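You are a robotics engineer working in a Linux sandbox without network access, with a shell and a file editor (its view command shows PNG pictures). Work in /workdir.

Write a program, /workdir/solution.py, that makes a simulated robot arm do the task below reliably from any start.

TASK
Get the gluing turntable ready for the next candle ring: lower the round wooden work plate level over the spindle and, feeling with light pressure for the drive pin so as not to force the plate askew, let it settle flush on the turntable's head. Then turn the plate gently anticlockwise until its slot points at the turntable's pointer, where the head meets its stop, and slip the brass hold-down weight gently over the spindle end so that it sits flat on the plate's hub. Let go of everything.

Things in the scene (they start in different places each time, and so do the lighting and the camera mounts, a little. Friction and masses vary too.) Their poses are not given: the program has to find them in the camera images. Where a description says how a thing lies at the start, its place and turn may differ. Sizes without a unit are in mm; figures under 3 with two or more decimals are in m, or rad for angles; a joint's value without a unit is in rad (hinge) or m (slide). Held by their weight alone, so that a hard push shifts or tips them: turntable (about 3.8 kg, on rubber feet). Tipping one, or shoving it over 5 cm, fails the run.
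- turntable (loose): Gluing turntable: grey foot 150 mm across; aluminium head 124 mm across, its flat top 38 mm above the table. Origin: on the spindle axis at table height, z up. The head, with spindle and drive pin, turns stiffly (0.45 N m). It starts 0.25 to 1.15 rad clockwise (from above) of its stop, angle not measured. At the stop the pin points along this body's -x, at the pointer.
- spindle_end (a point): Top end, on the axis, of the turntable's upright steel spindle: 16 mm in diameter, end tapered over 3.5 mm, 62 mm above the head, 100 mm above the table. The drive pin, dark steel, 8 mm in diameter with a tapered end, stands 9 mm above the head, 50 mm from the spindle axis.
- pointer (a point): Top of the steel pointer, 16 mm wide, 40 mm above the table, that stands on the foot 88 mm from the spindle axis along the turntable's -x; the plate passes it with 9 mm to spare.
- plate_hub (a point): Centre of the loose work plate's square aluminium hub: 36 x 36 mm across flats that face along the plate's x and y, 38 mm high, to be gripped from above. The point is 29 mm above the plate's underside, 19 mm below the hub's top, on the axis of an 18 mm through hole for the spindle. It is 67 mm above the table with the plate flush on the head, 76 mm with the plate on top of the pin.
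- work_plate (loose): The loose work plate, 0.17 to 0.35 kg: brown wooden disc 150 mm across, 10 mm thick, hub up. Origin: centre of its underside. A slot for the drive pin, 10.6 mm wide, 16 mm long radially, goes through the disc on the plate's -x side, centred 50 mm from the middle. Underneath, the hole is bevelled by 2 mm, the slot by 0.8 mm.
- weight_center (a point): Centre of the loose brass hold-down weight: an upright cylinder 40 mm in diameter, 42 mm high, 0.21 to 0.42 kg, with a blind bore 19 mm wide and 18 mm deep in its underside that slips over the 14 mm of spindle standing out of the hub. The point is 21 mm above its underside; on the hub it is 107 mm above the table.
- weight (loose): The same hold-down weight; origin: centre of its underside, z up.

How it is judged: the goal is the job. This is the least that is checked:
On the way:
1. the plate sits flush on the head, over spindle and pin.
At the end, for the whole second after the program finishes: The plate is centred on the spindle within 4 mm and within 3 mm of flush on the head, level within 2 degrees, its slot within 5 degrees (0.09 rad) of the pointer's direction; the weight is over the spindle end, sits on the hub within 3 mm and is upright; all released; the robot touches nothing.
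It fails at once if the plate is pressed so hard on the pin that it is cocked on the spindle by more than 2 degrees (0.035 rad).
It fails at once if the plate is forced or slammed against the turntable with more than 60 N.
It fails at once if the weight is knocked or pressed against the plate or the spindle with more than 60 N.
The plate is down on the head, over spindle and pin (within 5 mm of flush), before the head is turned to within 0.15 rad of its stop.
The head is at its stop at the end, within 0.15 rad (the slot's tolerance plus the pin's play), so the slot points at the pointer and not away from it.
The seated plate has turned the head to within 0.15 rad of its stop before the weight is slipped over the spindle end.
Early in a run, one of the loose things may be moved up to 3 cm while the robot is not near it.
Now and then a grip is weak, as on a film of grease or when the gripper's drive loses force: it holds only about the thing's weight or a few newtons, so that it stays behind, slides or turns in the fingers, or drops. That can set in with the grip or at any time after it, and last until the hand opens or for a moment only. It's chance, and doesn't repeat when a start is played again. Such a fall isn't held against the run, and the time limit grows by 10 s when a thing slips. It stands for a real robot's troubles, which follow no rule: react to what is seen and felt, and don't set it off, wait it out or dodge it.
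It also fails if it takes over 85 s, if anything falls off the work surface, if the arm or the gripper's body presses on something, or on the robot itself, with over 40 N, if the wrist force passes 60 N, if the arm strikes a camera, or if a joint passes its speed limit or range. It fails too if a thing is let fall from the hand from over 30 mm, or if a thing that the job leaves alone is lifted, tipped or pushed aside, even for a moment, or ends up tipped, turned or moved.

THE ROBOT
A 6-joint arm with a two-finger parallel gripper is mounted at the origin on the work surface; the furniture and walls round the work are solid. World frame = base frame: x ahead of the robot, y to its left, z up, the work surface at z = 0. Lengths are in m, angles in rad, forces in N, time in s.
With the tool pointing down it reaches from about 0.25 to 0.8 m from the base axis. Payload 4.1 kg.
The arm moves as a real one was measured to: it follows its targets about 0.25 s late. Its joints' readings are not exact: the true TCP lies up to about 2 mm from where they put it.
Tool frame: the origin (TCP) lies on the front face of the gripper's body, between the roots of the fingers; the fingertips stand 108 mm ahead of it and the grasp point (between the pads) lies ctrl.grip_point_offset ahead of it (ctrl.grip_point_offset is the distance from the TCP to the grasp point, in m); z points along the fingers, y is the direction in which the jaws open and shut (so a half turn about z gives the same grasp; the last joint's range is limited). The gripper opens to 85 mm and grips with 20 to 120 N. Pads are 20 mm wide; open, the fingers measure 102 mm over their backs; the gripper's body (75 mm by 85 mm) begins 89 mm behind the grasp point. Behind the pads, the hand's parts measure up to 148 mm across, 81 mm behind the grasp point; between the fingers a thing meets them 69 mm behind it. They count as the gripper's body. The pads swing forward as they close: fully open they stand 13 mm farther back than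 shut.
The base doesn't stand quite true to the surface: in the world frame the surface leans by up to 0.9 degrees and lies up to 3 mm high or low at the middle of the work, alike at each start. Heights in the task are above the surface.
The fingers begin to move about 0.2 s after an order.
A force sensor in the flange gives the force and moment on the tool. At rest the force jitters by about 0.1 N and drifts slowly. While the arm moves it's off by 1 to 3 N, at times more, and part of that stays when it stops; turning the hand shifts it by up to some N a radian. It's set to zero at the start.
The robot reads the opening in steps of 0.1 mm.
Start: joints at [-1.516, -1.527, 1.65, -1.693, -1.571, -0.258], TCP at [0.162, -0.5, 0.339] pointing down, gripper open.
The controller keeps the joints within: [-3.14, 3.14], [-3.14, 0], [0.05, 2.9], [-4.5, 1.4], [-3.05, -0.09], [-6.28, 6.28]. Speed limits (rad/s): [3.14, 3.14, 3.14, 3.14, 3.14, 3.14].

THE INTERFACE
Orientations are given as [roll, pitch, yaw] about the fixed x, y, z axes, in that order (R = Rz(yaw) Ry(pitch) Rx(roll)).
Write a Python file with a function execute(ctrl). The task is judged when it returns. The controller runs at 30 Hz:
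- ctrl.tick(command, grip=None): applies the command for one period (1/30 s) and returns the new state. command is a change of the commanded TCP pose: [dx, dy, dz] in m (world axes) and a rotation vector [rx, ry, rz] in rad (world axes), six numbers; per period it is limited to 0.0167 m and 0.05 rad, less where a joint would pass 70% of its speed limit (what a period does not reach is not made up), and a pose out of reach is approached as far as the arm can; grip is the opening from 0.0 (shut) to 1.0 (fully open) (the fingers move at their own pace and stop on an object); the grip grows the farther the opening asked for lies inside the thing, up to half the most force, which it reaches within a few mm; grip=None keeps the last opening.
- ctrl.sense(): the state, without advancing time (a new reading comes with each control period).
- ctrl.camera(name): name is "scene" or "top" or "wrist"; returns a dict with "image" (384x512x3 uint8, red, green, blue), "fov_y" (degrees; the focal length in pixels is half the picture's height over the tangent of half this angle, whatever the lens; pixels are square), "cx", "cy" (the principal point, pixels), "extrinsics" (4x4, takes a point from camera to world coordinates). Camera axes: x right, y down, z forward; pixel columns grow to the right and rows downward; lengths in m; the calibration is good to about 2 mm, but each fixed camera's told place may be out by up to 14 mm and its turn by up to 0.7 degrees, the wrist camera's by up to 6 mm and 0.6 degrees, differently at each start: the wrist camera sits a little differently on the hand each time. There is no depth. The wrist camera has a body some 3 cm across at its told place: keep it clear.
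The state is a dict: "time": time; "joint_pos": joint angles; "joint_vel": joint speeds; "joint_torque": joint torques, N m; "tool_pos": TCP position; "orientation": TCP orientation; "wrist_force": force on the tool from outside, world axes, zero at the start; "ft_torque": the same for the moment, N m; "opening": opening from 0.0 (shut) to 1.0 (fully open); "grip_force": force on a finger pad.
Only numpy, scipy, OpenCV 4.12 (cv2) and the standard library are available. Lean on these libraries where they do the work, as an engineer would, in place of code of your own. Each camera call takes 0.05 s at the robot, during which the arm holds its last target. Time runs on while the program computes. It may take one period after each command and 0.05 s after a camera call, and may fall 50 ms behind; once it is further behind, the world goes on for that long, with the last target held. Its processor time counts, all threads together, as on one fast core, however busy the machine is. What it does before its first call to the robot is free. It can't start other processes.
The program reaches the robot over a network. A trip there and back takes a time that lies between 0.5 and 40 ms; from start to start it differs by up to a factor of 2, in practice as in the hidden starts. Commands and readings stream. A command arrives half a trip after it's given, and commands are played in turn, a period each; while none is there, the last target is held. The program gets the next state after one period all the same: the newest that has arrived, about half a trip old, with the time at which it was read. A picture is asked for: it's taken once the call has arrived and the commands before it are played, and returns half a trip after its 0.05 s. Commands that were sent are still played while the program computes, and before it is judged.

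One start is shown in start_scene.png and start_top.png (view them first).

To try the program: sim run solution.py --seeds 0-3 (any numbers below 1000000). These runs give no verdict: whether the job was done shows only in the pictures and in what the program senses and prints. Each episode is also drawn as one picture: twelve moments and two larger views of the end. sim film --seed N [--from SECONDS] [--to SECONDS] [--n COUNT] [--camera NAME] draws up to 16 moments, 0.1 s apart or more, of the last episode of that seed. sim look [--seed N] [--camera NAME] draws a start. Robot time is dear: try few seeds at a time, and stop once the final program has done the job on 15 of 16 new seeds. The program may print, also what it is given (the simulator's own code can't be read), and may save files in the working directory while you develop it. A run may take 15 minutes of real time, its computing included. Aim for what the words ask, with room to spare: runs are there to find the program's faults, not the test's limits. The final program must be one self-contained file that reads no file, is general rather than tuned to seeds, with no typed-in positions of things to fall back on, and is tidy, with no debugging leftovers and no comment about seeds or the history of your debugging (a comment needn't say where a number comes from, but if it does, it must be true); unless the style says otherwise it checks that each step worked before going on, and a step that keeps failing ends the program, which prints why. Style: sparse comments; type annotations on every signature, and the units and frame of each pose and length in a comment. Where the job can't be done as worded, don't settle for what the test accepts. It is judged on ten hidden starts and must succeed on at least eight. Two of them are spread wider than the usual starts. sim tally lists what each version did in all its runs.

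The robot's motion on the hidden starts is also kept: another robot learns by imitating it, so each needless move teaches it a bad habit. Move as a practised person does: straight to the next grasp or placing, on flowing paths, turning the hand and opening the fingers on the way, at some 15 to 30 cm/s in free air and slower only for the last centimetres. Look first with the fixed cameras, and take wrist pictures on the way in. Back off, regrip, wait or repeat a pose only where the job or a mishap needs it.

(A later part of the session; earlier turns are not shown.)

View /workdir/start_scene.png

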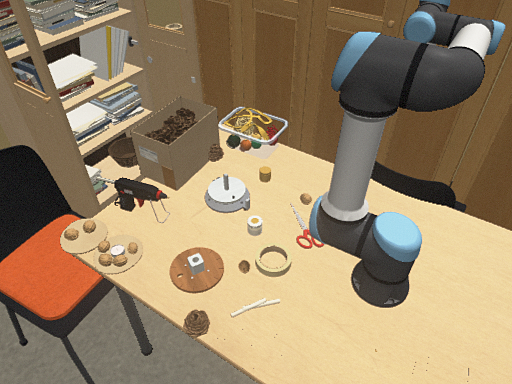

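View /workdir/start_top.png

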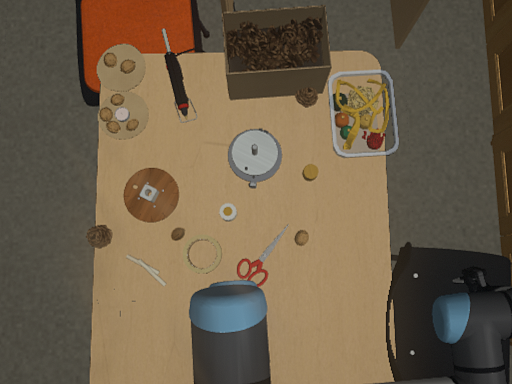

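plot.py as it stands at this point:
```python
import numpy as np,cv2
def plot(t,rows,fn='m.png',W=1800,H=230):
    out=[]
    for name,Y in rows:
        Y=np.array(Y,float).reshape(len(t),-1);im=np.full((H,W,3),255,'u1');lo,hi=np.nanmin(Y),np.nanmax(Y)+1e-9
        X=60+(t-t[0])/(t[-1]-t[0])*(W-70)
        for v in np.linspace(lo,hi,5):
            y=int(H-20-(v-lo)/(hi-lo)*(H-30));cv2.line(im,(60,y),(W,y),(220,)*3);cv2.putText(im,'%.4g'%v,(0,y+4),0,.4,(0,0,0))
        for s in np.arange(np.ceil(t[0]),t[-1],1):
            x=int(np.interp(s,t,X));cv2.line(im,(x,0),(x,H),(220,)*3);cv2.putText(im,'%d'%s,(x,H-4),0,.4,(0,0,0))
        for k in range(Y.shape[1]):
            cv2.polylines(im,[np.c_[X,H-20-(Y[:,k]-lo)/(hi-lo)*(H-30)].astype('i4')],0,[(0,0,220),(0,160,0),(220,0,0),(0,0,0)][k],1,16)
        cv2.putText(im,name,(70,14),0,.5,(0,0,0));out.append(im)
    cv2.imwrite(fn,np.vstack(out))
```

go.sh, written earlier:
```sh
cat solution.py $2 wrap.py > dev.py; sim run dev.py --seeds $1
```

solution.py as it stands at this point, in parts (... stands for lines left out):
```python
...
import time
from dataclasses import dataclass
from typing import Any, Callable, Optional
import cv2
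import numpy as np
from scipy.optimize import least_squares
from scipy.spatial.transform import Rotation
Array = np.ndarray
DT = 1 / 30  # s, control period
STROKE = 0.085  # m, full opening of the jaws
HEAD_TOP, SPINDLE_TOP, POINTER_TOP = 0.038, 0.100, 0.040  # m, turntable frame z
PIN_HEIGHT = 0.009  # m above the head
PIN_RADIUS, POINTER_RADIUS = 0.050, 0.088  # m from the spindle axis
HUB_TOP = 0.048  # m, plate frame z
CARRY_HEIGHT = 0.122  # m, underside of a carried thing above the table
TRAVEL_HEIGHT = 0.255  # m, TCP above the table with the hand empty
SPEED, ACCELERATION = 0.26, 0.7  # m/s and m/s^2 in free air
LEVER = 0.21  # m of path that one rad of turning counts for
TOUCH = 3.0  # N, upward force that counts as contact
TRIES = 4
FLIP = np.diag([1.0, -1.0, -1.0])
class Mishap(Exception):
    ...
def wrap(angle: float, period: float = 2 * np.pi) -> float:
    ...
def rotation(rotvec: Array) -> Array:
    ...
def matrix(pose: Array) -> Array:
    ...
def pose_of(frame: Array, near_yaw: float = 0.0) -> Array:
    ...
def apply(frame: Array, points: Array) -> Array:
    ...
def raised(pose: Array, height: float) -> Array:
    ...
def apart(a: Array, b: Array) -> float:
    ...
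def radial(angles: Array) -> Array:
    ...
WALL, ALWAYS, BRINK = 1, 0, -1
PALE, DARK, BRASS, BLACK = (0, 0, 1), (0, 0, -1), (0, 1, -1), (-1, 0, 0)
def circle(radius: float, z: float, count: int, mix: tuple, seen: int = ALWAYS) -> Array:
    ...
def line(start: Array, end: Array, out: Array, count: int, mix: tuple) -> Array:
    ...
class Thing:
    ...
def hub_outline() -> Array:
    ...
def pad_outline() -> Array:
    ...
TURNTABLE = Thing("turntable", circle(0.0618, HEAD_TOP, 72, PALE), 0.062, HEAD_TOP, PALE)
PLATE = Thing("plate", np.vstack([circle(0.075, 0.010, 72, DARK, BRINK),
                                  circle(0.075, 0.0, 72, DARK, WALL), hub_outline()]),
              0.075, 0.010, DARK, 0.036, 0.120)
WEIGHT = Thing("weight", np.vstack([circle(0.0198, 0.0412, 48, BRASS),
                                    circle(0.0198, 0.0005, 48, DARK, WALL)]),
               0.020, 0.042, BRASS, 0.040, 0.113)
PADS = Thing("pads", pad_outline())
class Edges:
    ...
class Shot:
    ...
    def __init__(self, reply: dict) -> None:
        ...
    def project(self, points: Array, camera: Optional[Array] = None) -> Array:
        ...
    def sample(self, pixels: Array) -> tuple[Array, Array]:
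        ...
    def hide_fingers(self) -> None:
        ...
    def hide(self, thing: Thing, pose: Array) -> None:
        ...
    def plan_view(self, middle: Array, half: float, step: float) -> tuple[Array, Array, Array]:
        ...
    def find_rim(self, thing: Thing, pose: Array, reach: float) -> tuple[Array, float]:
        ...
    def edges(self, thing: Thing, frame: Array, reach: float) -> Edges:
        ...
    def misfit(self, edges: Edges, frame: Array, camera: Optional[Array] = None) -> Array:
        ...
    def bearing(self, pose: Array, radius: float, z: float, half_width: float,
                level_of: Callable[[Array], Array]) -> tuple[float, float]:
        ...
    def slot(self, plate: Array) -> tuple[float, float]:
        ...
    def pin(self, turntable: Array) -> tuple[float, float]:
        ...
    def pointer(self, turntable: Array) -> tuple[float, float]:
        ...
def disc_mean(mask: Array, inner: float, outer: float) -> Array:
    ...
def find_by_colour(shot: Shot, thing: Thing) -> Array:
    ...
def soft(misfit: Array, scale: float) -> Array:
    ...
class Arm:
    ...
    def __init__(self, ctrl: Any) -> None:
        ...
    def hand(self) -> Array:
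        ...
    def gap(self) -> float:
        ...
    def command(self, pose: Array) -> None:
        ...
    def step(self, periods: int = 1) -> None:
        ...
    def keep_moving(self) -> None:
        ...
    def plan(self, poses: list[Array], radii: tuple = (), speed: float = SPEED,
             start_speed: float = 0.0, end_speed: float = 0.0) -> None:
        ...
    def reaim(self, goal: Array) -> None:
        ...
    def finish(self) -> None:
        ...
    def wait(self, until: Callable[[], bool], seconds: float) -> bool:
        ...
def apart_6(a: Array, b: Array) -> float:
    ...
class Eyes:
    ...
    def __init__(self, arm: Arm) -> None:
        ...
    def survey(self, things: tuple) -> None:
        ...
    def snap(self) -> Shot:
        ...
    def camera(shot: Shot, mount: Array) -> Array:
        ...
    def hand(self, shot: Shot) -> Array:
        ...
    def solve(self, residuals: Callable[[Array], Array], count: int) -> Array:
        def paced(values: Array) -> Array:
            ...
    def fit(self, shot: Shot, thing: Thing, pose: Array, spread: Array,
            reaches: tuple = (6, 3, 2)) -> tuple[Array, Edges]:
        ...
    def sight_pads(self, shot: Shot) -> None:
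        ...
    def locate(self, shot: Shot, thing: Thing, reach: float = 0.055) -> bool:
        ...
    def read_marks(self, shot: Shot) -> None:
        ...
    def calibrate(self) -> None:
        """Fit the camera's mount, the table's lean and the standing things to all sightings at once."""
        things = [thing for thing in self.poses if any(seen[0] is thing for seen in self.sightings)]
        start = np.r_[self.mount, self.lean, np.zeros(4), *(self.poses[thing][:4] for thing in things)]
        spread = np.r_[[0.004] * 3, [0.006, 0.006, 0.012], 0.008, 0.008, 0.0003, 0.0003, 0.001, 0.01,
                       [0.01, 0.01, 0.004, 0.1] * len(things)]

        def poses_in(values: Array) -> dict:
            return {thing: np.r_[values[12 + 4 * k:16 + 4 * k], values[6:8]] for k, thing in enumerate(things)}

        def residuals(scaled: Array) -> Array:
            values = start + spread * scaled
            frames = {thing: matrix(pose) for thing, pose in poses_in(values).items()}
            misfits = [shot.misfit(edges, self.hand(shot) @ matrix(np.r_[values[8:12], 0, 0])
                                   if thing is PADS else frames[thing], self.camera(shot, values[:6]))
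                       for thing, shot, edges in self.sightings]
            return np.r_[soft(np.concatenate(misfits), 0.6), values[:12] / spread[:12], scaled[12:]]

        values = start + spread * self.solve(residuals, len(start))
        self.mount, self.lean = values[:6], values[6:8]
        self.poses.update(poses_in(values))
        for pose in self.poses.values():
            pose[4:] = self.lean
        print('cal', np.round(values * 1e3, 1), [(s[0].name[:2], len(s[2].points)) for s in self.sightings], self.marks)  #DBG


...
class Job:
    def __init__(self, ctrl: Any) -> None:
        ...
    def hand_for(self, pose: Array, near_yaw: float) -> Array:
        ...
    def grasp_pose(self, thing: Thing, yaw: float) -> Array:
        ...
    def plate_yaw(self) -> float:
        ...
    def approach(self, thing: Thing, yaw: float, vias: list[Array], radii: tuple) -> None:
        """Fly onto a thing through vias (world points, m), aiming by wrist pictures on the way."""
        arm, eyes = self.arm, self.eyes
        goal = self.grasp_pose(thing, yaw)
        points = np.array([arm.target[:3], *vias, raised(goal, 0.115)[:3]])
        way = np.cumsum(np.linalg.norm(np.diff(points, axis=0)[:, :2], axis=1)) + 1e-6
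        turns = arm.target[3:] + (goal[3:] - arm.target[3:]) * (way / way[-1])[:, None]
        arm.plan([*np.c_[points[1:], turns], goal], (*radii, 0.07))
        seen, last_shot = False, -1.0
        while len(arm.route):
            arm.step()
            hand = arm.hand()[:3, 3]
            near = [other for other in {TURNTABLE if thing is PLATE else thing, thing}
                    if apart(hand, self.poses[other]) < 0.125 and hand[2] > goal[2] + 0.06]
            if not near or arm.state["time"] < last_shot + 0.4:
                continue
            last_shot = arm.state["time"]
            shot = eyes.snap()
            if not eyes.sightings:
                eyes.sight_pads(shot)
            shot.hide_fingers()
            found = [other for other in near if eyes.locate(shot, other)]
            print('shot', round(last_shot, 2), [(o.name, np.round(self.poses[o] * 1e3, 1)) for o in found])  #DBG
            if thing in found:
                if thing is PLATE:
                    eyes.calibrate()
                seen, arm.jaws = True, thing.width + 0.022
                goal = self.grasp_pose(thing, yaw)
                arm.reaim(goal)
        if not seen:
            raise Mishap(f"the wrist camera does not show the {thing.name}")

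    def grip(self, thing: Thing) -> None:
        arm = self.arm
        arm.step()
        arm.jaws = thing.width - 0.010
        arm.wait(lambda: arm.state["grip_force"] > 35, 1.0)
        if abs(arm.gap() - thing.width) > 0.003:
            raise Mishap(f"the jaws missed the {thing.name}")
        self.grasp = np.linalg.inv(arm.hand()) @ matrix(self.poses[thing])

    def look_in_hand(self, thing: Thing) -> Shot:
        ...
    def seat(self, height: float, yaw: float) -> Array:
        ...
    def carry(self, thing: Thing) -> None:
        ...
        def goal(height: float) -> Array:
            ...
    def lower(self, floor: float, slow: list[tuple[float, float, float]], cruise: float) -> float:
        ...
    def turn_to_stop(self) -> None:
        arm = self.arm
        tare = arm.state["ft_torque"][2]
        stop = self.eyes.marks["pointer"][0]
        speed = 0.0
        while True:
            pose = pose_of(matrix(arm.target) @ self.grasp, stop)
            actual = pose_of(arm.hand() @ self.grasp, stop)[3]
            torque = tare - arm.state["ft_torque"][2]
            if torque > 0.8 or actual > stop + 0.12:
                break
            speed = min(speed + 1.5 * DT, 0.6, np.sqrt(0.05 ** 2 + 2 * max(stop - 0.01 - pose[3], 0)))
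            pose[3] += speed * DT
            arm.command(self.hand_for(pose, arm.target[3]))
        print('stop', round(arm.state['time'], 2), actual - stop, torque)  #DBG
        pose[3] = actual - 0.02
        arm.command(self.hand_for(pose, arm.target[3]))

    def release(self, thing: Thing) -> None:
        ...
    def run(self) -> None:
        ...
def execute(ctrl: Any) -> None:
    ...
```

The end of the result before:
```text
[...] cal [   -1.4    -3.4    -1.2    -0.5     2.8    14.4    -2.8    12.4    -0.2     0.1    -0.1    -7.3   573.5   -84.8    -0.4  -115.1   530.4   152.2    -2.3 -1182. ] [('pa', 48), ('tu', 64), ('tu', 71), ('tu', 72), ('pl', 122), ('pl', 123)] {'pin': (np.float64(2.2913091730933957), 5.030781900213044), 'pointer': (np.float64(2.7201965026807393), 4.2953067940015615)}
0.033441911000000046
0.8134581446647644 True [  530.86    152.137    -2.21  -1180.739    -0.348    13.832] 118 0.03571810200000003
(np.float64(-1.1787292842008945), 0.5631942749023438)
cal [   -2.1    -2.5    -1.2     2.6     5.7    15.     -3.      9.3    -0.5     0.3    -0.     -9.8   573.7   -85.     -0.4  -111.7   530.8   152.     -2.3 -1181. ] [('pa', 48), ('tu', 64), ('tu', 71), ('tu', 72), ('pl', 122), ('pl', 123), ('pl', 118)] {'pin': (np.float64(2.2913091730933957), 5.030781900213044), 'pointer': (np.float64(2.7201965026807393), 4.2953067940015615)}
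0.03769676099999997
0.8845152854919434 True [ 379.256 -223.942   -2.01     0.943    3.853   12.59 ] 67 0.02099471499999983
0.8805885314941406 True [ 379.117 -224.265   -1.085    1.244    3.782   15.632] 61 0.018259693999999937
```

```bash
cd /workdir; cat > pl.py <<'E'
import pickle,numpy as np,sys,glob,cv2
from plot import plot
fn=sorted(glob.glob('runs/%03d_*'%int(sys.argv[1])))[0]
log,pics=pickle.load(open(fn,'rb'))
if len(sys.argv)>3: log=[l for l in log if float(sys.argv[2])<=l['time']<=float(sys.argv[3])]
g=lambda k:np.array([l[k] for l in log])
t=g('time');v=np.linalg.norm(np.gradient(g('tool_pos'),t+np.arange(len(t))*1e-6,axis=0),axis=1)
plot(t,[('z',g('tool_pos')[:,2]),('speed',np.minimum(v,.5)),('yaw',np.unwrap(g('orientation')[:,2])),('F',g('wrist_force')),('M',g('ft_torque')),('open',g('opening')*85),('gf',g('grip_force'))],H=200)
im=[cv2.putText(p['image'][...,::-1].copy(),'%.1f'%p['s']['time'],(5,25),0,.8,(0,0,255),2) for p in pics];im+=[im[0]*0]*(-len(im)%5)
cv2.imwrite('m2.png',cv2.resize(np.vstack([np.hstack(im[i:i+5]) for i in range(0,len(im),5)]),None,fx=.75,fy=.75,interpolation=cv2.INTER_AREA))
E
sh go.sh 1-1; python3 pl.py 0
```

View /workdir/m.png

View /workdir/m2.png

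```text
seed 1: ran (24.81 s, 0.08 s of it while the program computed)
  peaks (forces smoothed over 0.04 s; joint_speed as a share of its limit): {'wrist_N': 18.31, 'joint_speed': 0.28}
  printed:
    {'turntable': array([578., -25.,   0.,   0.,   0.,   0.]), 'plate': array([  446.,   181.,     0., -2459.,     0.,     0.]), 'weight': array([ 374., -219.,    0.,    0.,    0.,    0.])} {'pin': (np.float64(2.6922085151701136), 0.0), 'pointer': (np.float64(-2.7682256393986355), 0.0)}
    shot 2.65 [('turntable', array([587.2, -41.5,  -2.2,   4. ,   2.3,   6.2]))]
    shot 3.05 [('turntable', array([587.9, -42.2,  -2.7,   4.1,   2.6,   7.1]))]
    shot 3.46 [('plate', array([  455.8,   164.6,    -1.6, -2457.2,     4.1,    12.2]))]
    cal [    5.3    -1.3    -2.2     6.5    -2.1    12.1     0.5     9.5    -0.      0.     -0.2    -6.4   587.8   -43.7    -0.9    85.    456.9   164.1    -2.2 -2464.9] [('pa', 48), ('tu', 72), ('tu', 55), ('pl', 117)] {'pin': (np.float64(2.6856448928472716), 7.22687988816317), 'pointer': (np.float64(-2.727192716302138), 6.8900111540854505)}
    shot 3.86 [('plate', array([  457.1,   163.7,    -1.8, -2461.8,    -0.1,    10.2]))]
    cal [    5.3    -0.9    -2.4     8.7    -1.9    12.     -2.1     8.5    -0.      0.1    -0.1    -6.5   588.1   -44.     -0.9    78.2   457.3   163.5    -1.8 -2462.8] [('pa', 48), ('tu', 72), ('tu', 55), ('pl', 117), ('pl', 117)] {'pin': (np.float64(2.6856448928472716), 7.22687988816317), 'pointer': (np.float64(-2.727192716302138), 6.8900111540854505)}
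    inhand 6.03 96 [    0.1    -0.3  -120.7 -1570.8    -0.9     0.4] [    0.2    -0.1  -120.5 -1573.4    -1.8    -0.6]
    carry tt [588.1 -44.6  -1.7  78.2  -2.2   8.6]
    cal [    5.3    -0.6    -2.3     8.2     0.     13.4    -3.     10.7    -0.4    -0.3    -0.1    -8.3   587.1   -44.2    -0.8    86.3   456.5   163.5    -1.7 -2463.7] [('pa', 48), ('tu', 72), ('tu', 55), ('pl', 117), ('pl', 117), ('tu', 34)] {'pin': (np.float64(2.6782766351550364), 7.556924748015487), 'pointer': (np.float64(-2.727192716302138), 6.8900111540854505)}
    inhand 6.3 94 [    0.2    -0.1  -120.5 -1573.4    -1.8    -0.6] [   -0.3    -0.5  -120.5 -1574.1    -4.5    -0.2]
    carry tt [586.8 -43.9  -2.3  87.   -3.2  11.2]
    cal [    5.     -0.2    -2.2     7.6     0.8    13.9    -3.2    11.9    -0.7    -0.1    -0.1    -9.    587.    -43.5    -1.7     4.    456.2   164.     -1.6 -2464. ] [('pa', 48), ('tu', 72), ('tu', 55), ('pl', 117), ('pl', 117), ('tu', 34), ('tu', 42)] {'pin': (np.float64(2.6782766351550364), 7.556924748015487), 'pointer': (np.float64(-2.7389256886431763), 7.3396793711356505)}
    inhand 6.64 86 [   -0.3    -0.5  -120.5 -1574.1    -4.5    -0.2] [   -0.8    -0.3  -120.4 -1574.7    -5.6     0.2]
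    lowered 10.91 -0.17 [-0.1  0.2  3.9] [-0.13  0.03 37.82]
    inhand 10.91 89 [   -0.8    -0.3  -120.4 -1574.7    -5.6     0.2] [   -0.8    -0.4  -120.4 -1575.4    -8.4     0.1]
    stop 14.68 0.07127482911159122 0.830875557640405
    inhand 14.71 85 [   -0.8    -0.4  -120.4 -1575.4    -8.4     0.1] [   -0.7    -0.4  -120.4 -1583.5    -6.2    -0.7]
    shot 16.38 [('weight', array([ 382. , -237. ,   -1.7,   -0.5,   -1.3,   22.2]))]
    shot 16.78 [('weight', array([ 382.5, -236.3,   -1.5,   -0.4,    3.7,   20.7]))]
    inhand 19.39 51 [  -0.3   -0.1 -113.8 1111.8   -0.3    0.9] [  -0.6    0.1 -113.8 1112.     4.6   12.2]
    lowered 22.02 -0.55 [-0.4 -0.3  3.6] [-0.06  0.01 85.44]
    inhand 22.02 50 [  -0.6    0.1 -113.8 1112.     4.6   12.2] [  -0.6   -0.  -113.  1112.1    5.2   19. ]
    runs/000_525.pkl
seed 1 drawn, picture: /workdir/pics/film_3_1.png
1 run
```

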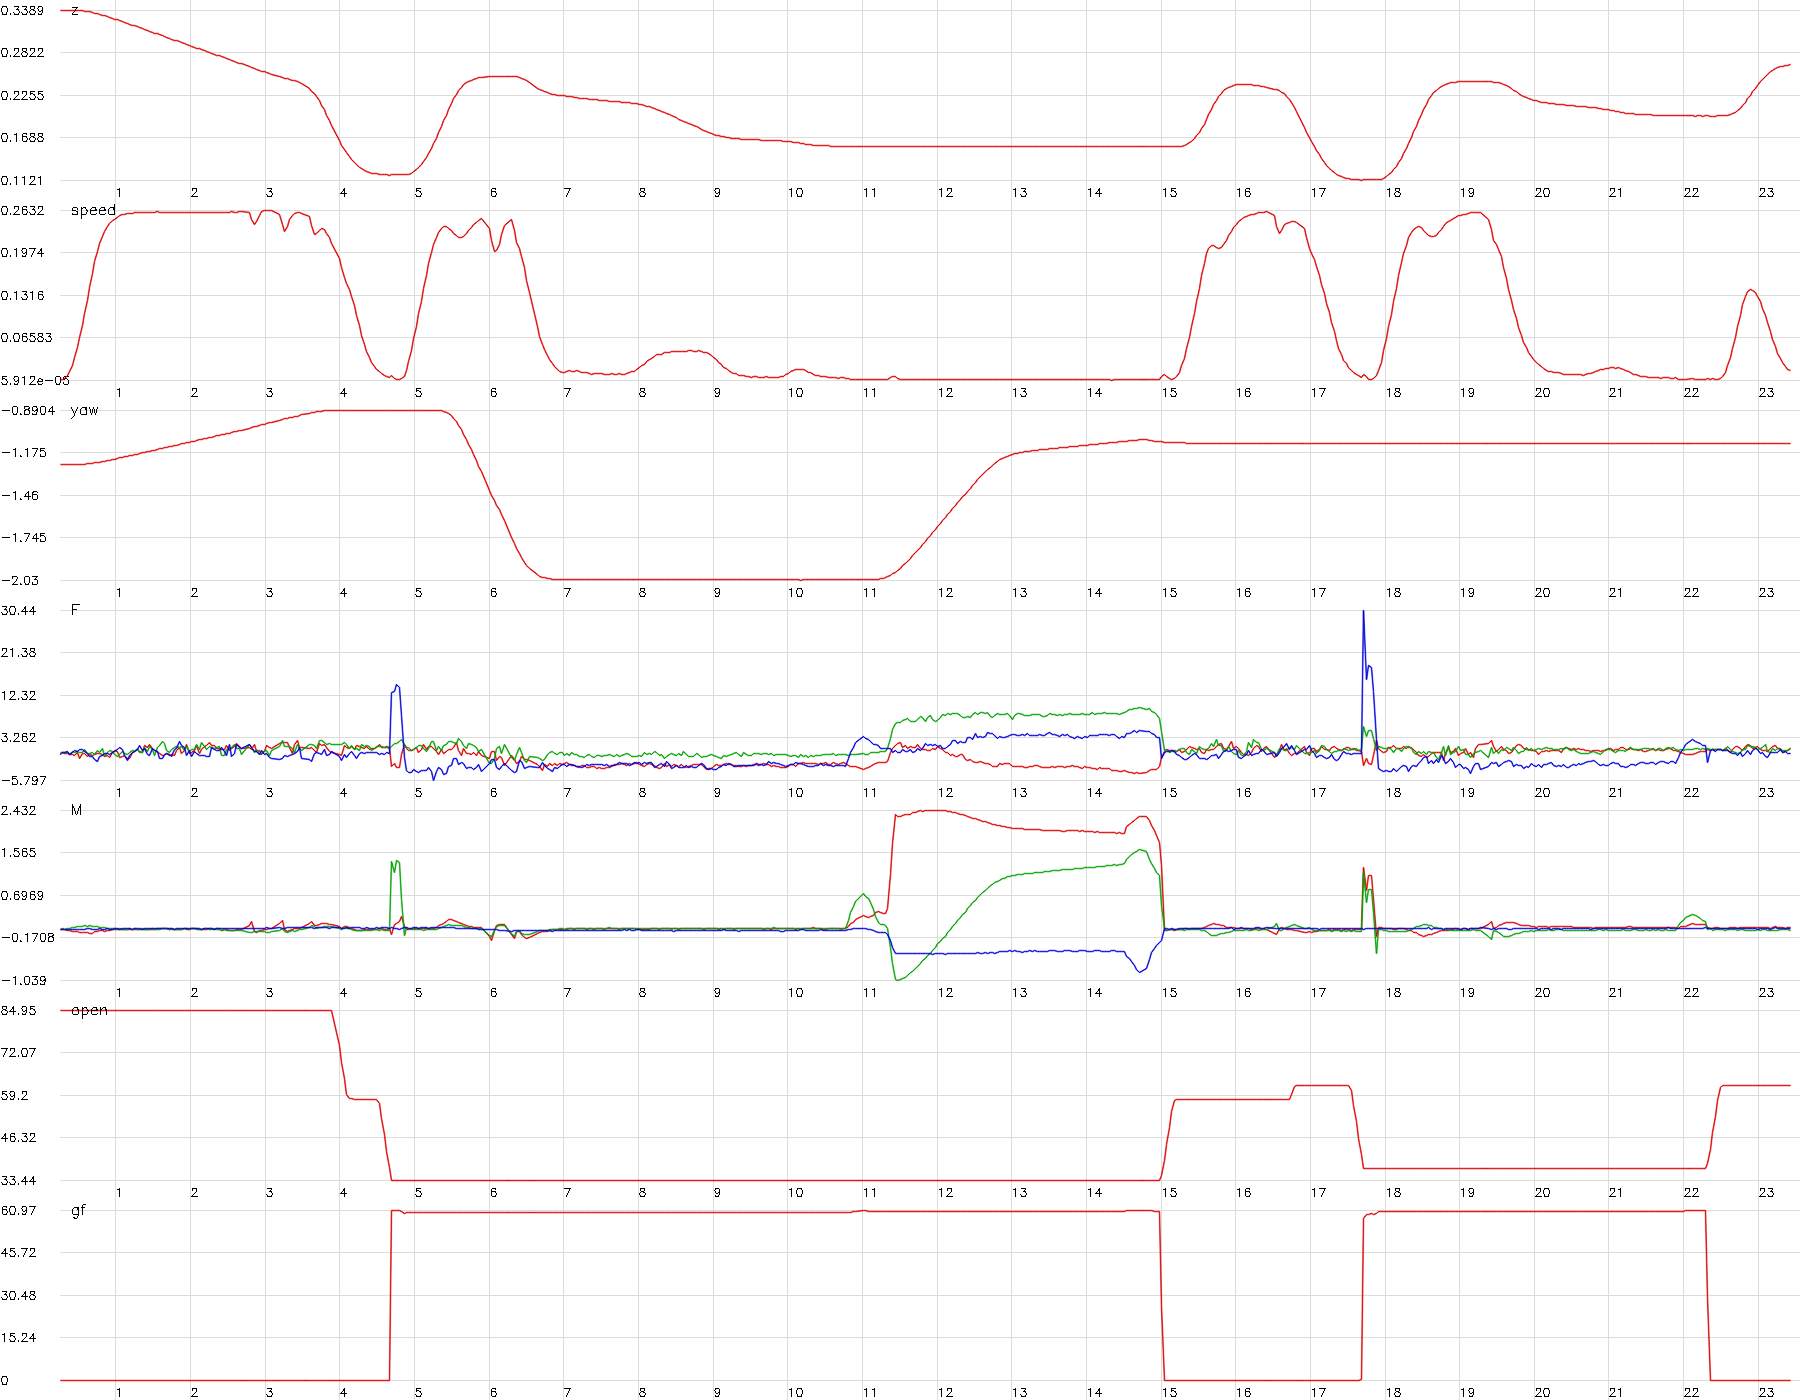

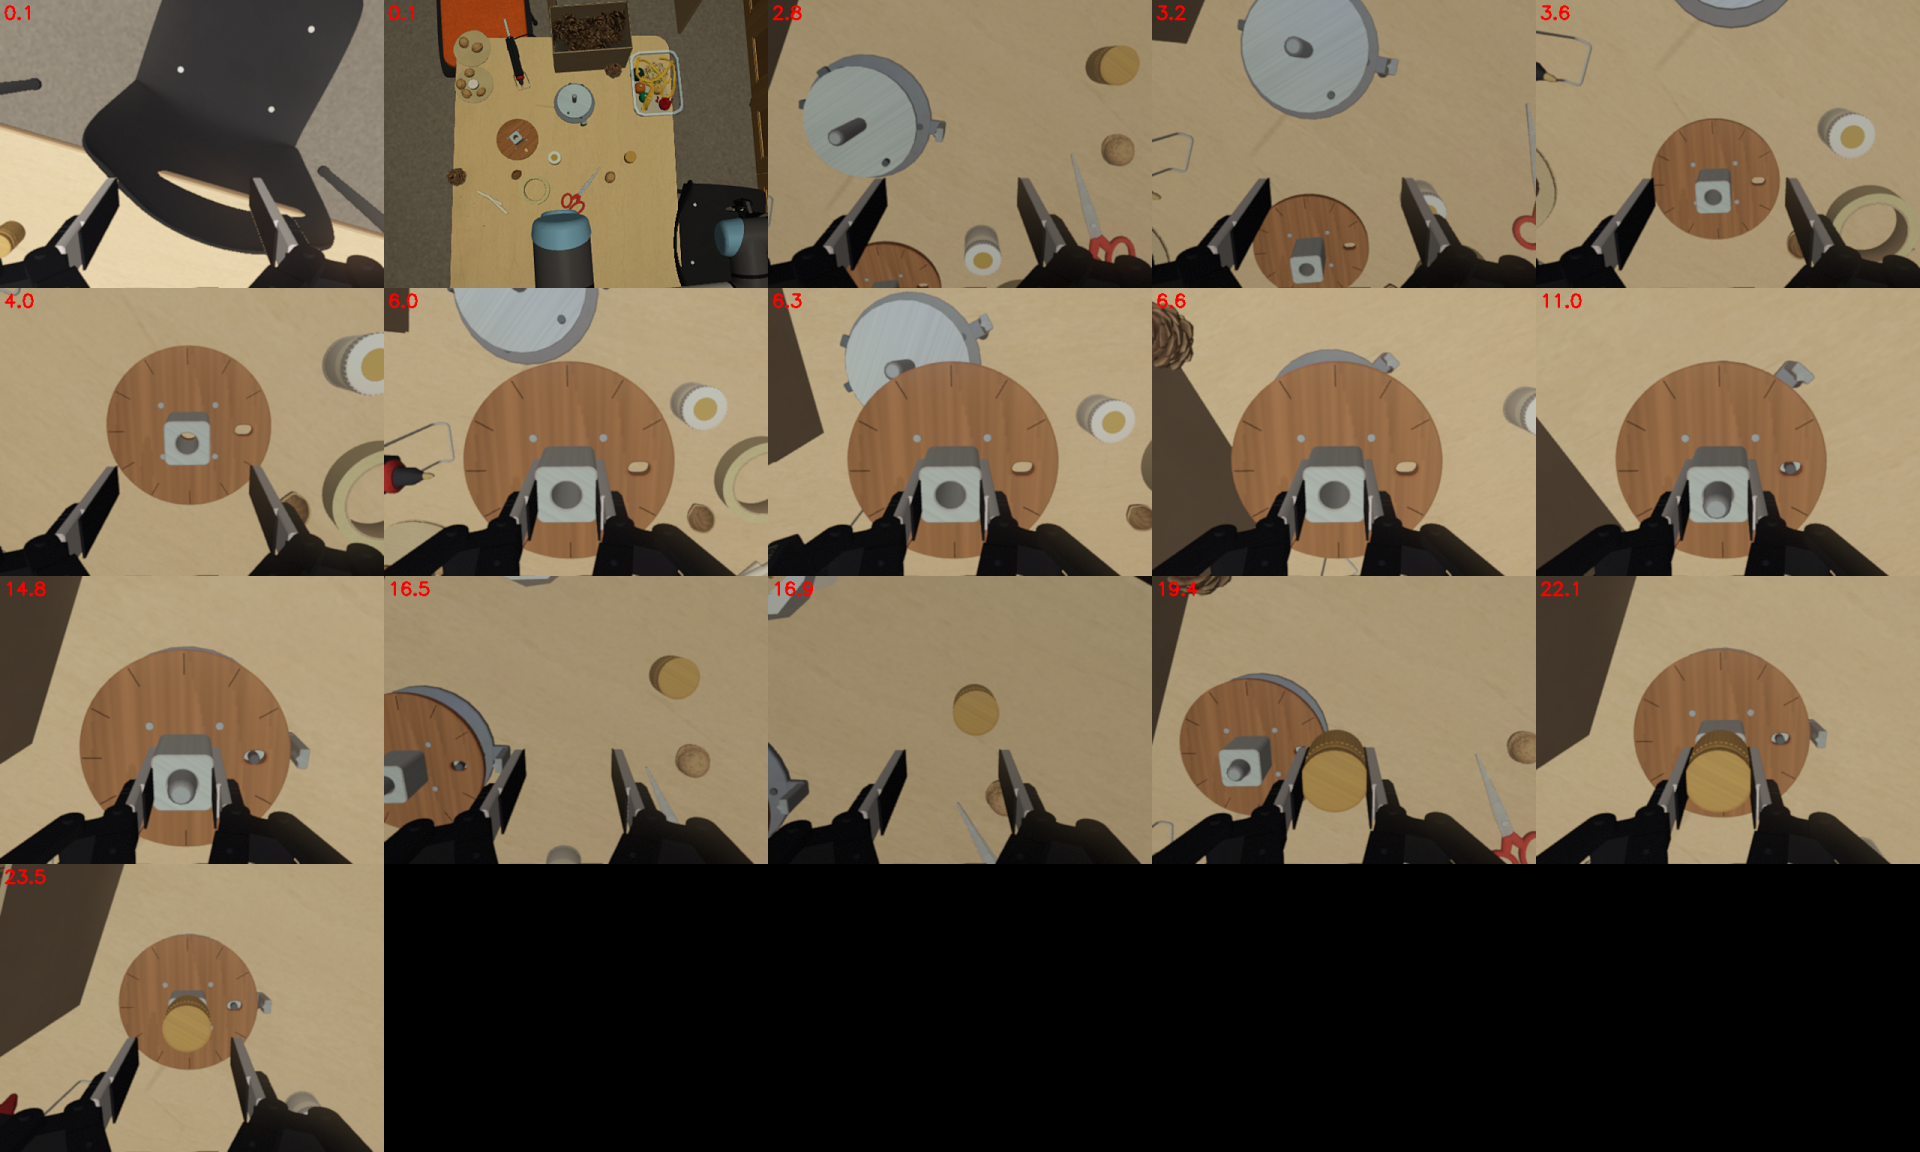

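```bash
cd /workdir; python3 - <<'E'
s=open('solution.py').read()
s=s.replace('''        arm.step()
        arm.jaws = thing.width - 0.010''','''        arm.wait(lambda: abs(arm.hand()[2, 3] - arm.target[2]) < 0.003, 0.5)
        arm.jaws = thing.width - 0.010''')
s=s.replace("abs(arm.gap() - thing.width) > 0.003","abs(arm.gap() - thing.width + 0.0015) > 0.004")
s=s.replace("max(stop - 0.01 - pose[3], 0)","max(stop + 0.015 - pose[3], 0)").replace("actual - 0.02\n","actual - 0.04\n")
s=s.replace("        print('cal',","        0 and print('cal',")
open('solution.py','w').write(s)
E
cat > sm.py <<'E'
import pickle,numpy as np,sys,glob,cv2
from plot import plot
rows=[];ims=[]
for k in sys.argv[1:]:
    log,pics=pickle.load(open(sorted(glob.glob('runs/%03d_*'%int(k)))[0],'rb'))
    g=lambda k:np.array([l[k] for l in log]);t=g('time');T=np.arange(0,40,1/30)
    f=lambda y:np.interp(T,t,y)
    rows.append((k,np.c_[f(g('grip_force')),f(g('opening')*85),f(g('wrist_force')[:,2]*2),f(g('tool_pos')[:,2]*250)]))
    ims.append(cv2.putText(pics[-1]['image'][...,::-1].copy(),k,(5,25),0,.8,(0,0,255),2))
plot(T,rows,H=170)
ims+=[ims[0]*0]*(-len(ims)%4);cv2.imwrite('m2.png',np.vstack([np.hstack(ims[i:i+4]) for i in range(0,len(ims),4)]))
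E
sh go.sh 2-7; python3 sm.py 1 2 3 4 5 6
```

View /workdir/m.png

```text
seed 2: ran (24.97 s, 0.1 s of it while the program computed)
  peaks (forces smoothed over 0.04 s; joint_speed as a share of its limit): {'wrist_N': 12.1, 'joint_speed': 0.19}
  printed:
    {'turntable': array([602.,  -4.,   0.,   0.,   0.,   0.]), 'plate': array([ 496.,  251.,    0., 2825.,    0.,    0.]), 'weight': array([ 531., -195.,    0.,    0.,    0.,    0.])} {'pin': (np.float64(2.1525025468421717), 0.0), 'pointer': (np.float64(2.7952827309430592), 0.0)}
    shot 2.76 [('turntable', array([597.4,  21. ,  -0.9, -77.1,   3.9,   6.4]))]
    shot 3.16 [('turntable', array([598.4,  21.2,  -2.2, -77.9,   5.5,   6.3]))]
    shot 3.56 [('turntable', array([599.7,  20.8,  -1.5, -77.8,   4.3,   5.6]))]
    shot 3.96 [('plate', array([ 480.9,  247.9,   -2.8, 2866.5,   -7.3,   12.7]))]
    inhand 6.49 95 [   -0.3    -0.2  -120.5 -3141.2    -0.5     0.8] [    0.2     0.2  -119.4 -3139.      1.     -0.4]
    carry tt [599.8  17.5  -2.  -16.5  -3.4   6.1]
    inhand 6.86 93 [    0.2     0.2  -119.4 -3139.      1.     -0.4] [   -0.1     0.1  -119.4 -3139.9     2.3     3.3]
    carry tt [599.   18.1  -2.8   0.4  -2.3  10. ]
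    inhand 7.19 95 [   -0.1     0.1  -119.4 -3139.9     2.3     3.3] [  -1.3   -0.4 -119.2 3139.8   -3.    19. ]
    lowered 11.79 -1.17 [ 0.7 -1.3  3.2] [ 0.39 -0.98 36.78]
    inhand 11.79 86 [  -1.3   -0.4 -119.2 3139.8   -3.    19. ] [  -1.4   -0.4 -119.2 3137.6   -2.4   21.2]
    stop 14.72 0.07415539988424324 0.8269620285260387
    inhand 14.76 83 [  -1.4   -0.4 -119.2 3137.6   -2.4   21.2] [  -1.1   -0.3 -119.2 3134.6   -4.5   16.1]
    shot 16.23 [('weight', array([ 513.4, -199.3,   -3.6,    1.5,  -10.5,   38.5]))]
    shot 16.62 [('weight', array([ 514.5, -198.2,   -3.6,    1.3,   -4.4,   46. ]))]
    inhand 19.23 52 [  -0.3    0.2 -113.5  325.6    0.4    1. ] [   1.5   -0.  -112.4  325.9    5.7   10. ]
    lowered 22.19 -1.62 [-0.3 -1.5  3.1] [-0.1  -0.11 84.41]
    inhand 22.19 51 [   1.5   -0.  -112.4  325.9    5.7   10. ] [   1.8   -0.  -111.4  326.     8.7   15.3]
    runs/002_581.pkl
seed 3: stopped at 4.51 s: the force at the wrist passed 60 N (4.51 s, 0.11 s of it while the program computed)
  peaks (forces smoothed over 0.04 s; joint_speed as a share of its limit): {'wrist_N': 66.23, 'joint_speed': 0.18}
  printed:
    {'turntable': array([ 587., -111.,    0.,    0.,    0.,    0.]), 'plate': array([ 490.,  263.,    0., 2210.,    0.,    0.]), 'weight': array([ 381., -214.,    0.,    0.,    0.,    0.])} {'pin': (np.float64(2.162104912422598), 0.0), 'pointer': (np.float64(-3.069752181768246), 0.0)}
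    shot 2.44 [('turntable', array([585.1, -99.6,  -1.9,  -0.2,   3.3,   3.3]))]
    shot 2.84 [('turntable', array([ 585.5, -100.1,   -2.6,   -0.1,    3.5,    3.8]))]
    shot 3.72 [('plate', array([ 488.3,  277.1,   -2.2, 2220.1,    2.6,    8.1]))]
    shot 4.12 [('plate', array([ 469.5,  275.9,   -2.2, 2214.2,   -1. ,    8. ]))]
seed 4: stopped at 16.32 s: the force at the wrist passed 60 N (16.32 s, 0.12 s of it while the program computed)
  peaks (forces smoothed over 0.04 s; joint_speed as a share of its limit): {'wrist_N': 64.56, 'joint_speed': 0.21}
  printed:
    {'turntable': array([ 551., -111.,    0.,    0.,    0.,    0.]), 'plate': array([  505.,   182.,     0., -3083.,     0.,     0.]), 'weight': array([ 456., -327.,    0.,    0.,    0.,    0.])} {'pin': (np.float64(2.167145257754049), 0.0), 'pointer': (np.float64(2.762500602757182), 0.0)}
    shot 2.34 [('turntable', array([ 562. , -115.4,   -1.3,   -1.7,    3. ,    3.7]))]
    shot 2.74 [('turntable', array([ 562.8, -116. ,   -2.1,   -1.7,    3.3,    5.6]))]
    shot 3.34 [('plate', array([  513.1,   181.4,    -2. , -3037.7,     2. ,     9.2]))]
    shot 3.74 [('plate', array([  514. ,   179.7,    -2.6, -3045.9,    -0.6,    11.4]))]
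    inhand 6.38 98 [   -0.     -0.3  -120.5 -1570.8    -0.9     0.1] [   -0.3    -0.1  -120.1 -1569.3    -0.8     0.2]
    carry tt [ 562.  -119.2   -1.4   43.4   -5.7    9.5]
    inhand 6.64 93 [   -0.3    -0.1  -120.1 -1569.3    -0.8     0.2] [   -0.9    -0.7  -120.  -1569.2    -4.2     1.7]
    carry tt [ 561.2 -117.5   -1.7   39.4   -5.8   12.8]
    inhand 6.81 90 [   -0.9    -0.7  -120.  -1569.2    -4.2     1.7] [   -1.2    -0.4  -120.1 -1570.     -4.4     2.7]
    lowered 11.28 -0.57 [-1.4  0.3  3.8] [-0.15  0.06 37.38]
    inhand 11.28 87 [   -1.2    -0.4  -120.1 -1570.     -4.4     2.7] [   -1.2    -0.5  -119.9 -1572.8    -6.3     1.5]
    stop 13.84 0.0543784569747503 0.8248930464115146
    inhand 13.88 82 [   -1.2    -0.5  -119.9 -1572.8    -6.3     1.5] [   -1.4    -0.5  -119.9 -1575.3    -5.2     5.2]
    shot 15.41 [('weight', array([ 469. , -336.9,    0.4,    0.2,   -1.5,   11.7]))]
    shot 15.84 [('weight', array([ 469.1, -337. ,   -1. ,    0.3,    6.7,    7.8]))]
seed 5: ran (24.02 s, 0.08 s of it while the program computed)
  peaks (forces smoothed over 0.04 s; joint_speed as a share of its limit): {'wrist_N': 11.58, 'joint_speed': 0.35}
  printed:
    {'turntable': array([ 522., -120.,    0.,    0.,    0.,    0.]), 'plate': array([ 521.,  155.,    0., 1193.,    0.,    0.]), 'weight': array([ 449., -309.,    0.,    0.,    0.,    0.])} {'pin': (np.float64(1.86851840873421), 0.0), 'pointer': (np.float64(2.935342525294093), 0.0)}
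    shot 2.21 [('turntable', array([ 541.2, -131.4,   -1.5,   -2. ,    2.1,    3.6]))]
    shot 2.63 [('turntable', array([ 541.9, -132.1,   -2. ,   -1.7,    2. ,    6.8]))]
    shot 3.13 [('plate', array([ 520.8,  161.2,   -3.5, 1217.7,    3.7,    7.2]))]
    shot 3.53 [('plate', array([ 521.3,  159.3,   -3.3, 1211.5,    1.2,   10.3]))]
    inhand 6.13 92 [   0.2   -0.4 -120.6 3141.5   -1.2   -0.5] [   -0.2    -0.3  -119.8 -3133.8    -3.2    -0.8]
    carry tt [ 541.7 -134.8   -0.8   35.3   -5.1    9.7]
    inhand 6.47 89 [   -0.2    -0.3  -119.8 -3133.8    -3.2    -0.8] [   -0.5    -0.1  -119.9 -3131.     -2.7     0.2]
    carry tt [ 541.7 -133.9   -1.3   82.2   -3.9    9.5]
    inhand 6.7 90 [   -0.5    -0.1  -119.9 -3131.     -2.7     0.2] [   -0.6    -0.2  -119.9 -3138.     -5.6    -0.3]
    lowered 11.33 -1.41 [-0.3  0.8  3.7] [-0.08  0.07 36.57]
    inhand 11.33 77 [   -0.6    -0.2  -119.9 -3138.     -5.6    -0.3] [   -0.6    -0.2  -119.7 -3137.9    -3.5    -3.9]
    stop 14.53 0.04471478968683407 0.8299015419438136
    inhand 14.56 77 [   -0.6    -0.2  -119.7 -3137.9    -3.5    -3.9] [   -0.5     0.   -119.6 -3141.1    -0.5    -8.2]
    shot 15.93 [('weight', array([ 452.8, -310.2,   -3. ,   -0.4,  -11.2,   23.1]))]
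    shot 16.35 [('weight', array([ 453.2, -309.7,   -1.2,   -1.7,   -6.1,   27.7]))]
    inhand 18.75 52 [  -0.2    0.3 -113.6  159.9    0.9    0.8] [  -0.6    0.4 -114.   160.1    9.6    6.4]
    lowered 21.25 -0.32 [-0.3 -0.3  3. ] [-0.18  0.09 85.63]
    inhand 21.25 51 [  -0.6    0.4 -114.   160.1    9.6    6.4] [  -0.6    0.4 -113.3  160.1   10.    11.5]
    runs/001_584.pkl
seed 6: ran (23.47 s, 0.11 s of it while the program computed)
  peaks (forces smoothed over 0.04 s; joint_speed as a share of its limit): {'wrist_N': 14.31, 'joint_speed': 0.5}
  printed:
    {'turntable': array([551., -40.,   0.,   0.,   0.,   0.]), 'plate': array([ 497.,  149.,    0., 1244.,    0.,    0.]), 'weight': array([ 386., -237.,    0.,    0.,    0.,    0.])} {'pin': (np.float64(2.7675056573641417), 0.0), 'pointer': (np.float64(3.0348374234927), 0.0)}
    shot 2.53 [('turntable', array([552.9, -41.2,  -1.8,  -3.2,   5.3,   6.1]))]
    shot 2.94 [('turntable', array([550.7, -40.5,  -2.4,  -3.2,   4.8,   9.9]))]
    shot 3.34 [('plate', array([ 499.9,  152. ,   -2.1, 1218.3,    4.9,   14.3])), ('turntable', array([548.5, -41. ,  -3.6,  -3.7,   5.3,  11.1]))]
    shot 3.74 [('plate', array([ 499. ,  150.3,   -2.2, 1250.1,   -2.3,   15.4]))]
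    inhand 5.82 96 [    0.1    -0.3  -120.4 -3141.4    -0.7    -0.2] [   -0.      0.   -120.1 -3135.2    -1.5    -0.9]
    carry tt [553.4 -41.5  -1.4 -64.   -2.2  11. ]
    inhand 6.18 96 [   -0.      0.   -120.1 -3135.2    -1.5    -0.9] [   -2.6     0.1  -120.3 -3136.5    -0.1    -0.6]
    carry tt [553.4 -38.6  -1.6 -67.8  -2.1   9.7]
    inhand 6.48 96 [   -2.6     0.1  -120.3 -3136.5    -0.1    -0.6] [   -3.6     0.1  -120.4 -3137.8    -0.3    -1.8]
    carry tt [552.8 -37.5  -1.4 -46.9  -3.2  10.8]
    lowered 11.05 -0.82 [-1.4 -0.   3.1] [-0.08  0.06 37.14]
    inhand 11.05 82 [   -3.6     0.1  -120.4 -3137.8    -0.3    -1.8] [   -3.5    -0.2  -120.1 -3133.9    -0.6    -3.6]
    stop 13.35 0.06895009197600555 0.8149470598909047
    inhand 13.38 84 [   -3.5    -0.2  -120.1 -3133.9    -0.6    -3.6] [  -3.4   -0.1 -120.1 3134.     1.5   -5.5]
    shot 15.03 [('weight', array([ 385. , -233.5,   -2.8,    0.2,   -2.5,   22.5]))]
    shot 15.43 [('weight', array([ 385.5, -232.9,   -1.1,   -0.1,    0.8,   27.6]))]
    inhand 18.09 51 [  -0.2    0.1 -113.4   73.5    0.5    0.4] [  -0.3   -0.  -113.4   73.7    5.3    4.4]
    lowered 20.69 -0.54 [-0.5  0.4  3.6] [-0.12  0.04 85.41]
    inhand 20.69 51 [  -0.3   -0.  -113.4   73.7    5.3    4.4] [  -0.3   -0.  -112.8   73.8    7.1    9.9]
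    runs/003_613.pkl
seed 7: ran (24.89 s, 0.12 s of it while the program computed)
  peaks (forces smoothed over 0.04 s; joint_speed as a share of its limit): {'wrist_N': 12.83, 'joint_speed': 0.5}
  printed:
    {'turntable': array([599., -97.,   0.,   0.,   0.,   0.]), 'plate': array([488., 128.,   0., 402.,   0.,   0.]), 'weight': array([ 329., -333.,    0.,    0.,    0.,    0.])} {'pin': (np.float64(2.03457846943256), 0.0), 'pointer': (np.float64(2.9032045031231384), 0.0)}
    shot 2.52 [('turntable', array([596.3, -95.3,  -1. ,  -1.2,   4.5,   3.3]))]
    shot 2.92 [('turntable', array([597.9, -95.8,  -2.4,  -1.2,   4.5,   4.7]))]
    shot 3.32 [('plate', array([487.7, 131.1,  -2.1, 380.9,   5.2,   4.7]))]
    shot 3.72 [('plate', array([488. , 130.1,  -2.6, 379.9,   1.9,  10.4]))]
    inhand 6.15 93 [    0.2    -0.1  -120.4 -3141.5    -0.3    -0.8] [   -0.1    -0.1  -120.  -3138.8    -2.6    -2.8]
    carry tt [597.4 -98.7  -2.2  50.2  -2.2   4.7]
    inhand 6.55 91 [   -0.1    -0.1  -120.  -3138.8    -2.6    -2.8] [  -0.2   -0.2 -120.1 3134.    -3.2   -1.8]
    carry tt [597.1 -98.2  -1.9 -44.2  -2.8   8.4]
    inhand 6.82 90 [  -0.2   -0.2 -120.1 3134.    -3.2   -1.8] [  -0.4   -0.3 -120.1 3131.4   -3.3   -1.8]
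    carry tt [597.1 -97.8  -2.1 -37.2  -2.6   8.2]
    lowered 11.58 -1.48 [-0.2 -1.1  3.6] [-0.    0.01 36.49]
    inhand 11.58 77 [  -0.4   -0.3 -120.1 3131.4   -3.3   -1.8] [  -0.6   -0.4 -119.9 3133.4   -3.6    2.1]
    stop 14.15 0.02901995288942505 0.8807581641192357
    inhand 14.18 82 [  -0.6   -0.4 -119.9 3133.4   -3.6    2.1] [  -0.5   -0.3 -119.9 3138.6   -1.4   -0.1]
    shot 16.18 [('weight', array([ 346.6, -323.3,   -2.9,   -0.2,    0.9,   20.3]))]
    shot 16.58 [('weight', array([ 347.6, -322.7,   -0.2,   -3.1,    7.8,   27. ]))]
    inhand 19.55 51 [  -0.1    0.2 -113.4  203.8    0.7    0.4] [  -0.2   -0.2 -113.9  203.9    6.3    9. ]
    lowered 22.12 -0.41 [-0.5 -0.   3.5] [-0.12  0.07 85.57]
    inhand 22.12 50 [  -0.2   -0.2 -113.9  203.9    6.3    9. ] [  -0.1   -0.2 -113.1  204.     6.5   14.5]
    runs/004_624.pkl
seed 2 drawn, picture: /workdir/pics/film_9_2.png
seed 3 drawn, picture: /workdir/pics/film_9_3.png
seed 4 drawn, picture: /workdir/pics/film_9_4.png
seed 5 drawn, picture: /workdir/pics/film_9_5.png
seed 6 drawn, picture: /workdir/pics/film_9_6.png
seed 7 drawn, picture: /workdir/pics/film_9_7.png
6 run
Traceback (most recent call last):
  File "/workdir/sm.py", line 5, in <module>
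    log,pics=pickle.load(open(sorted(glob.glob('runs/%03d_*'%int(k)))[0],'rb'))
                              ~~~~~~~~~~~~~~~~~~~~~~~~~~~~~~~~~~~~~~~^^^
IndexError: list index out of range
```

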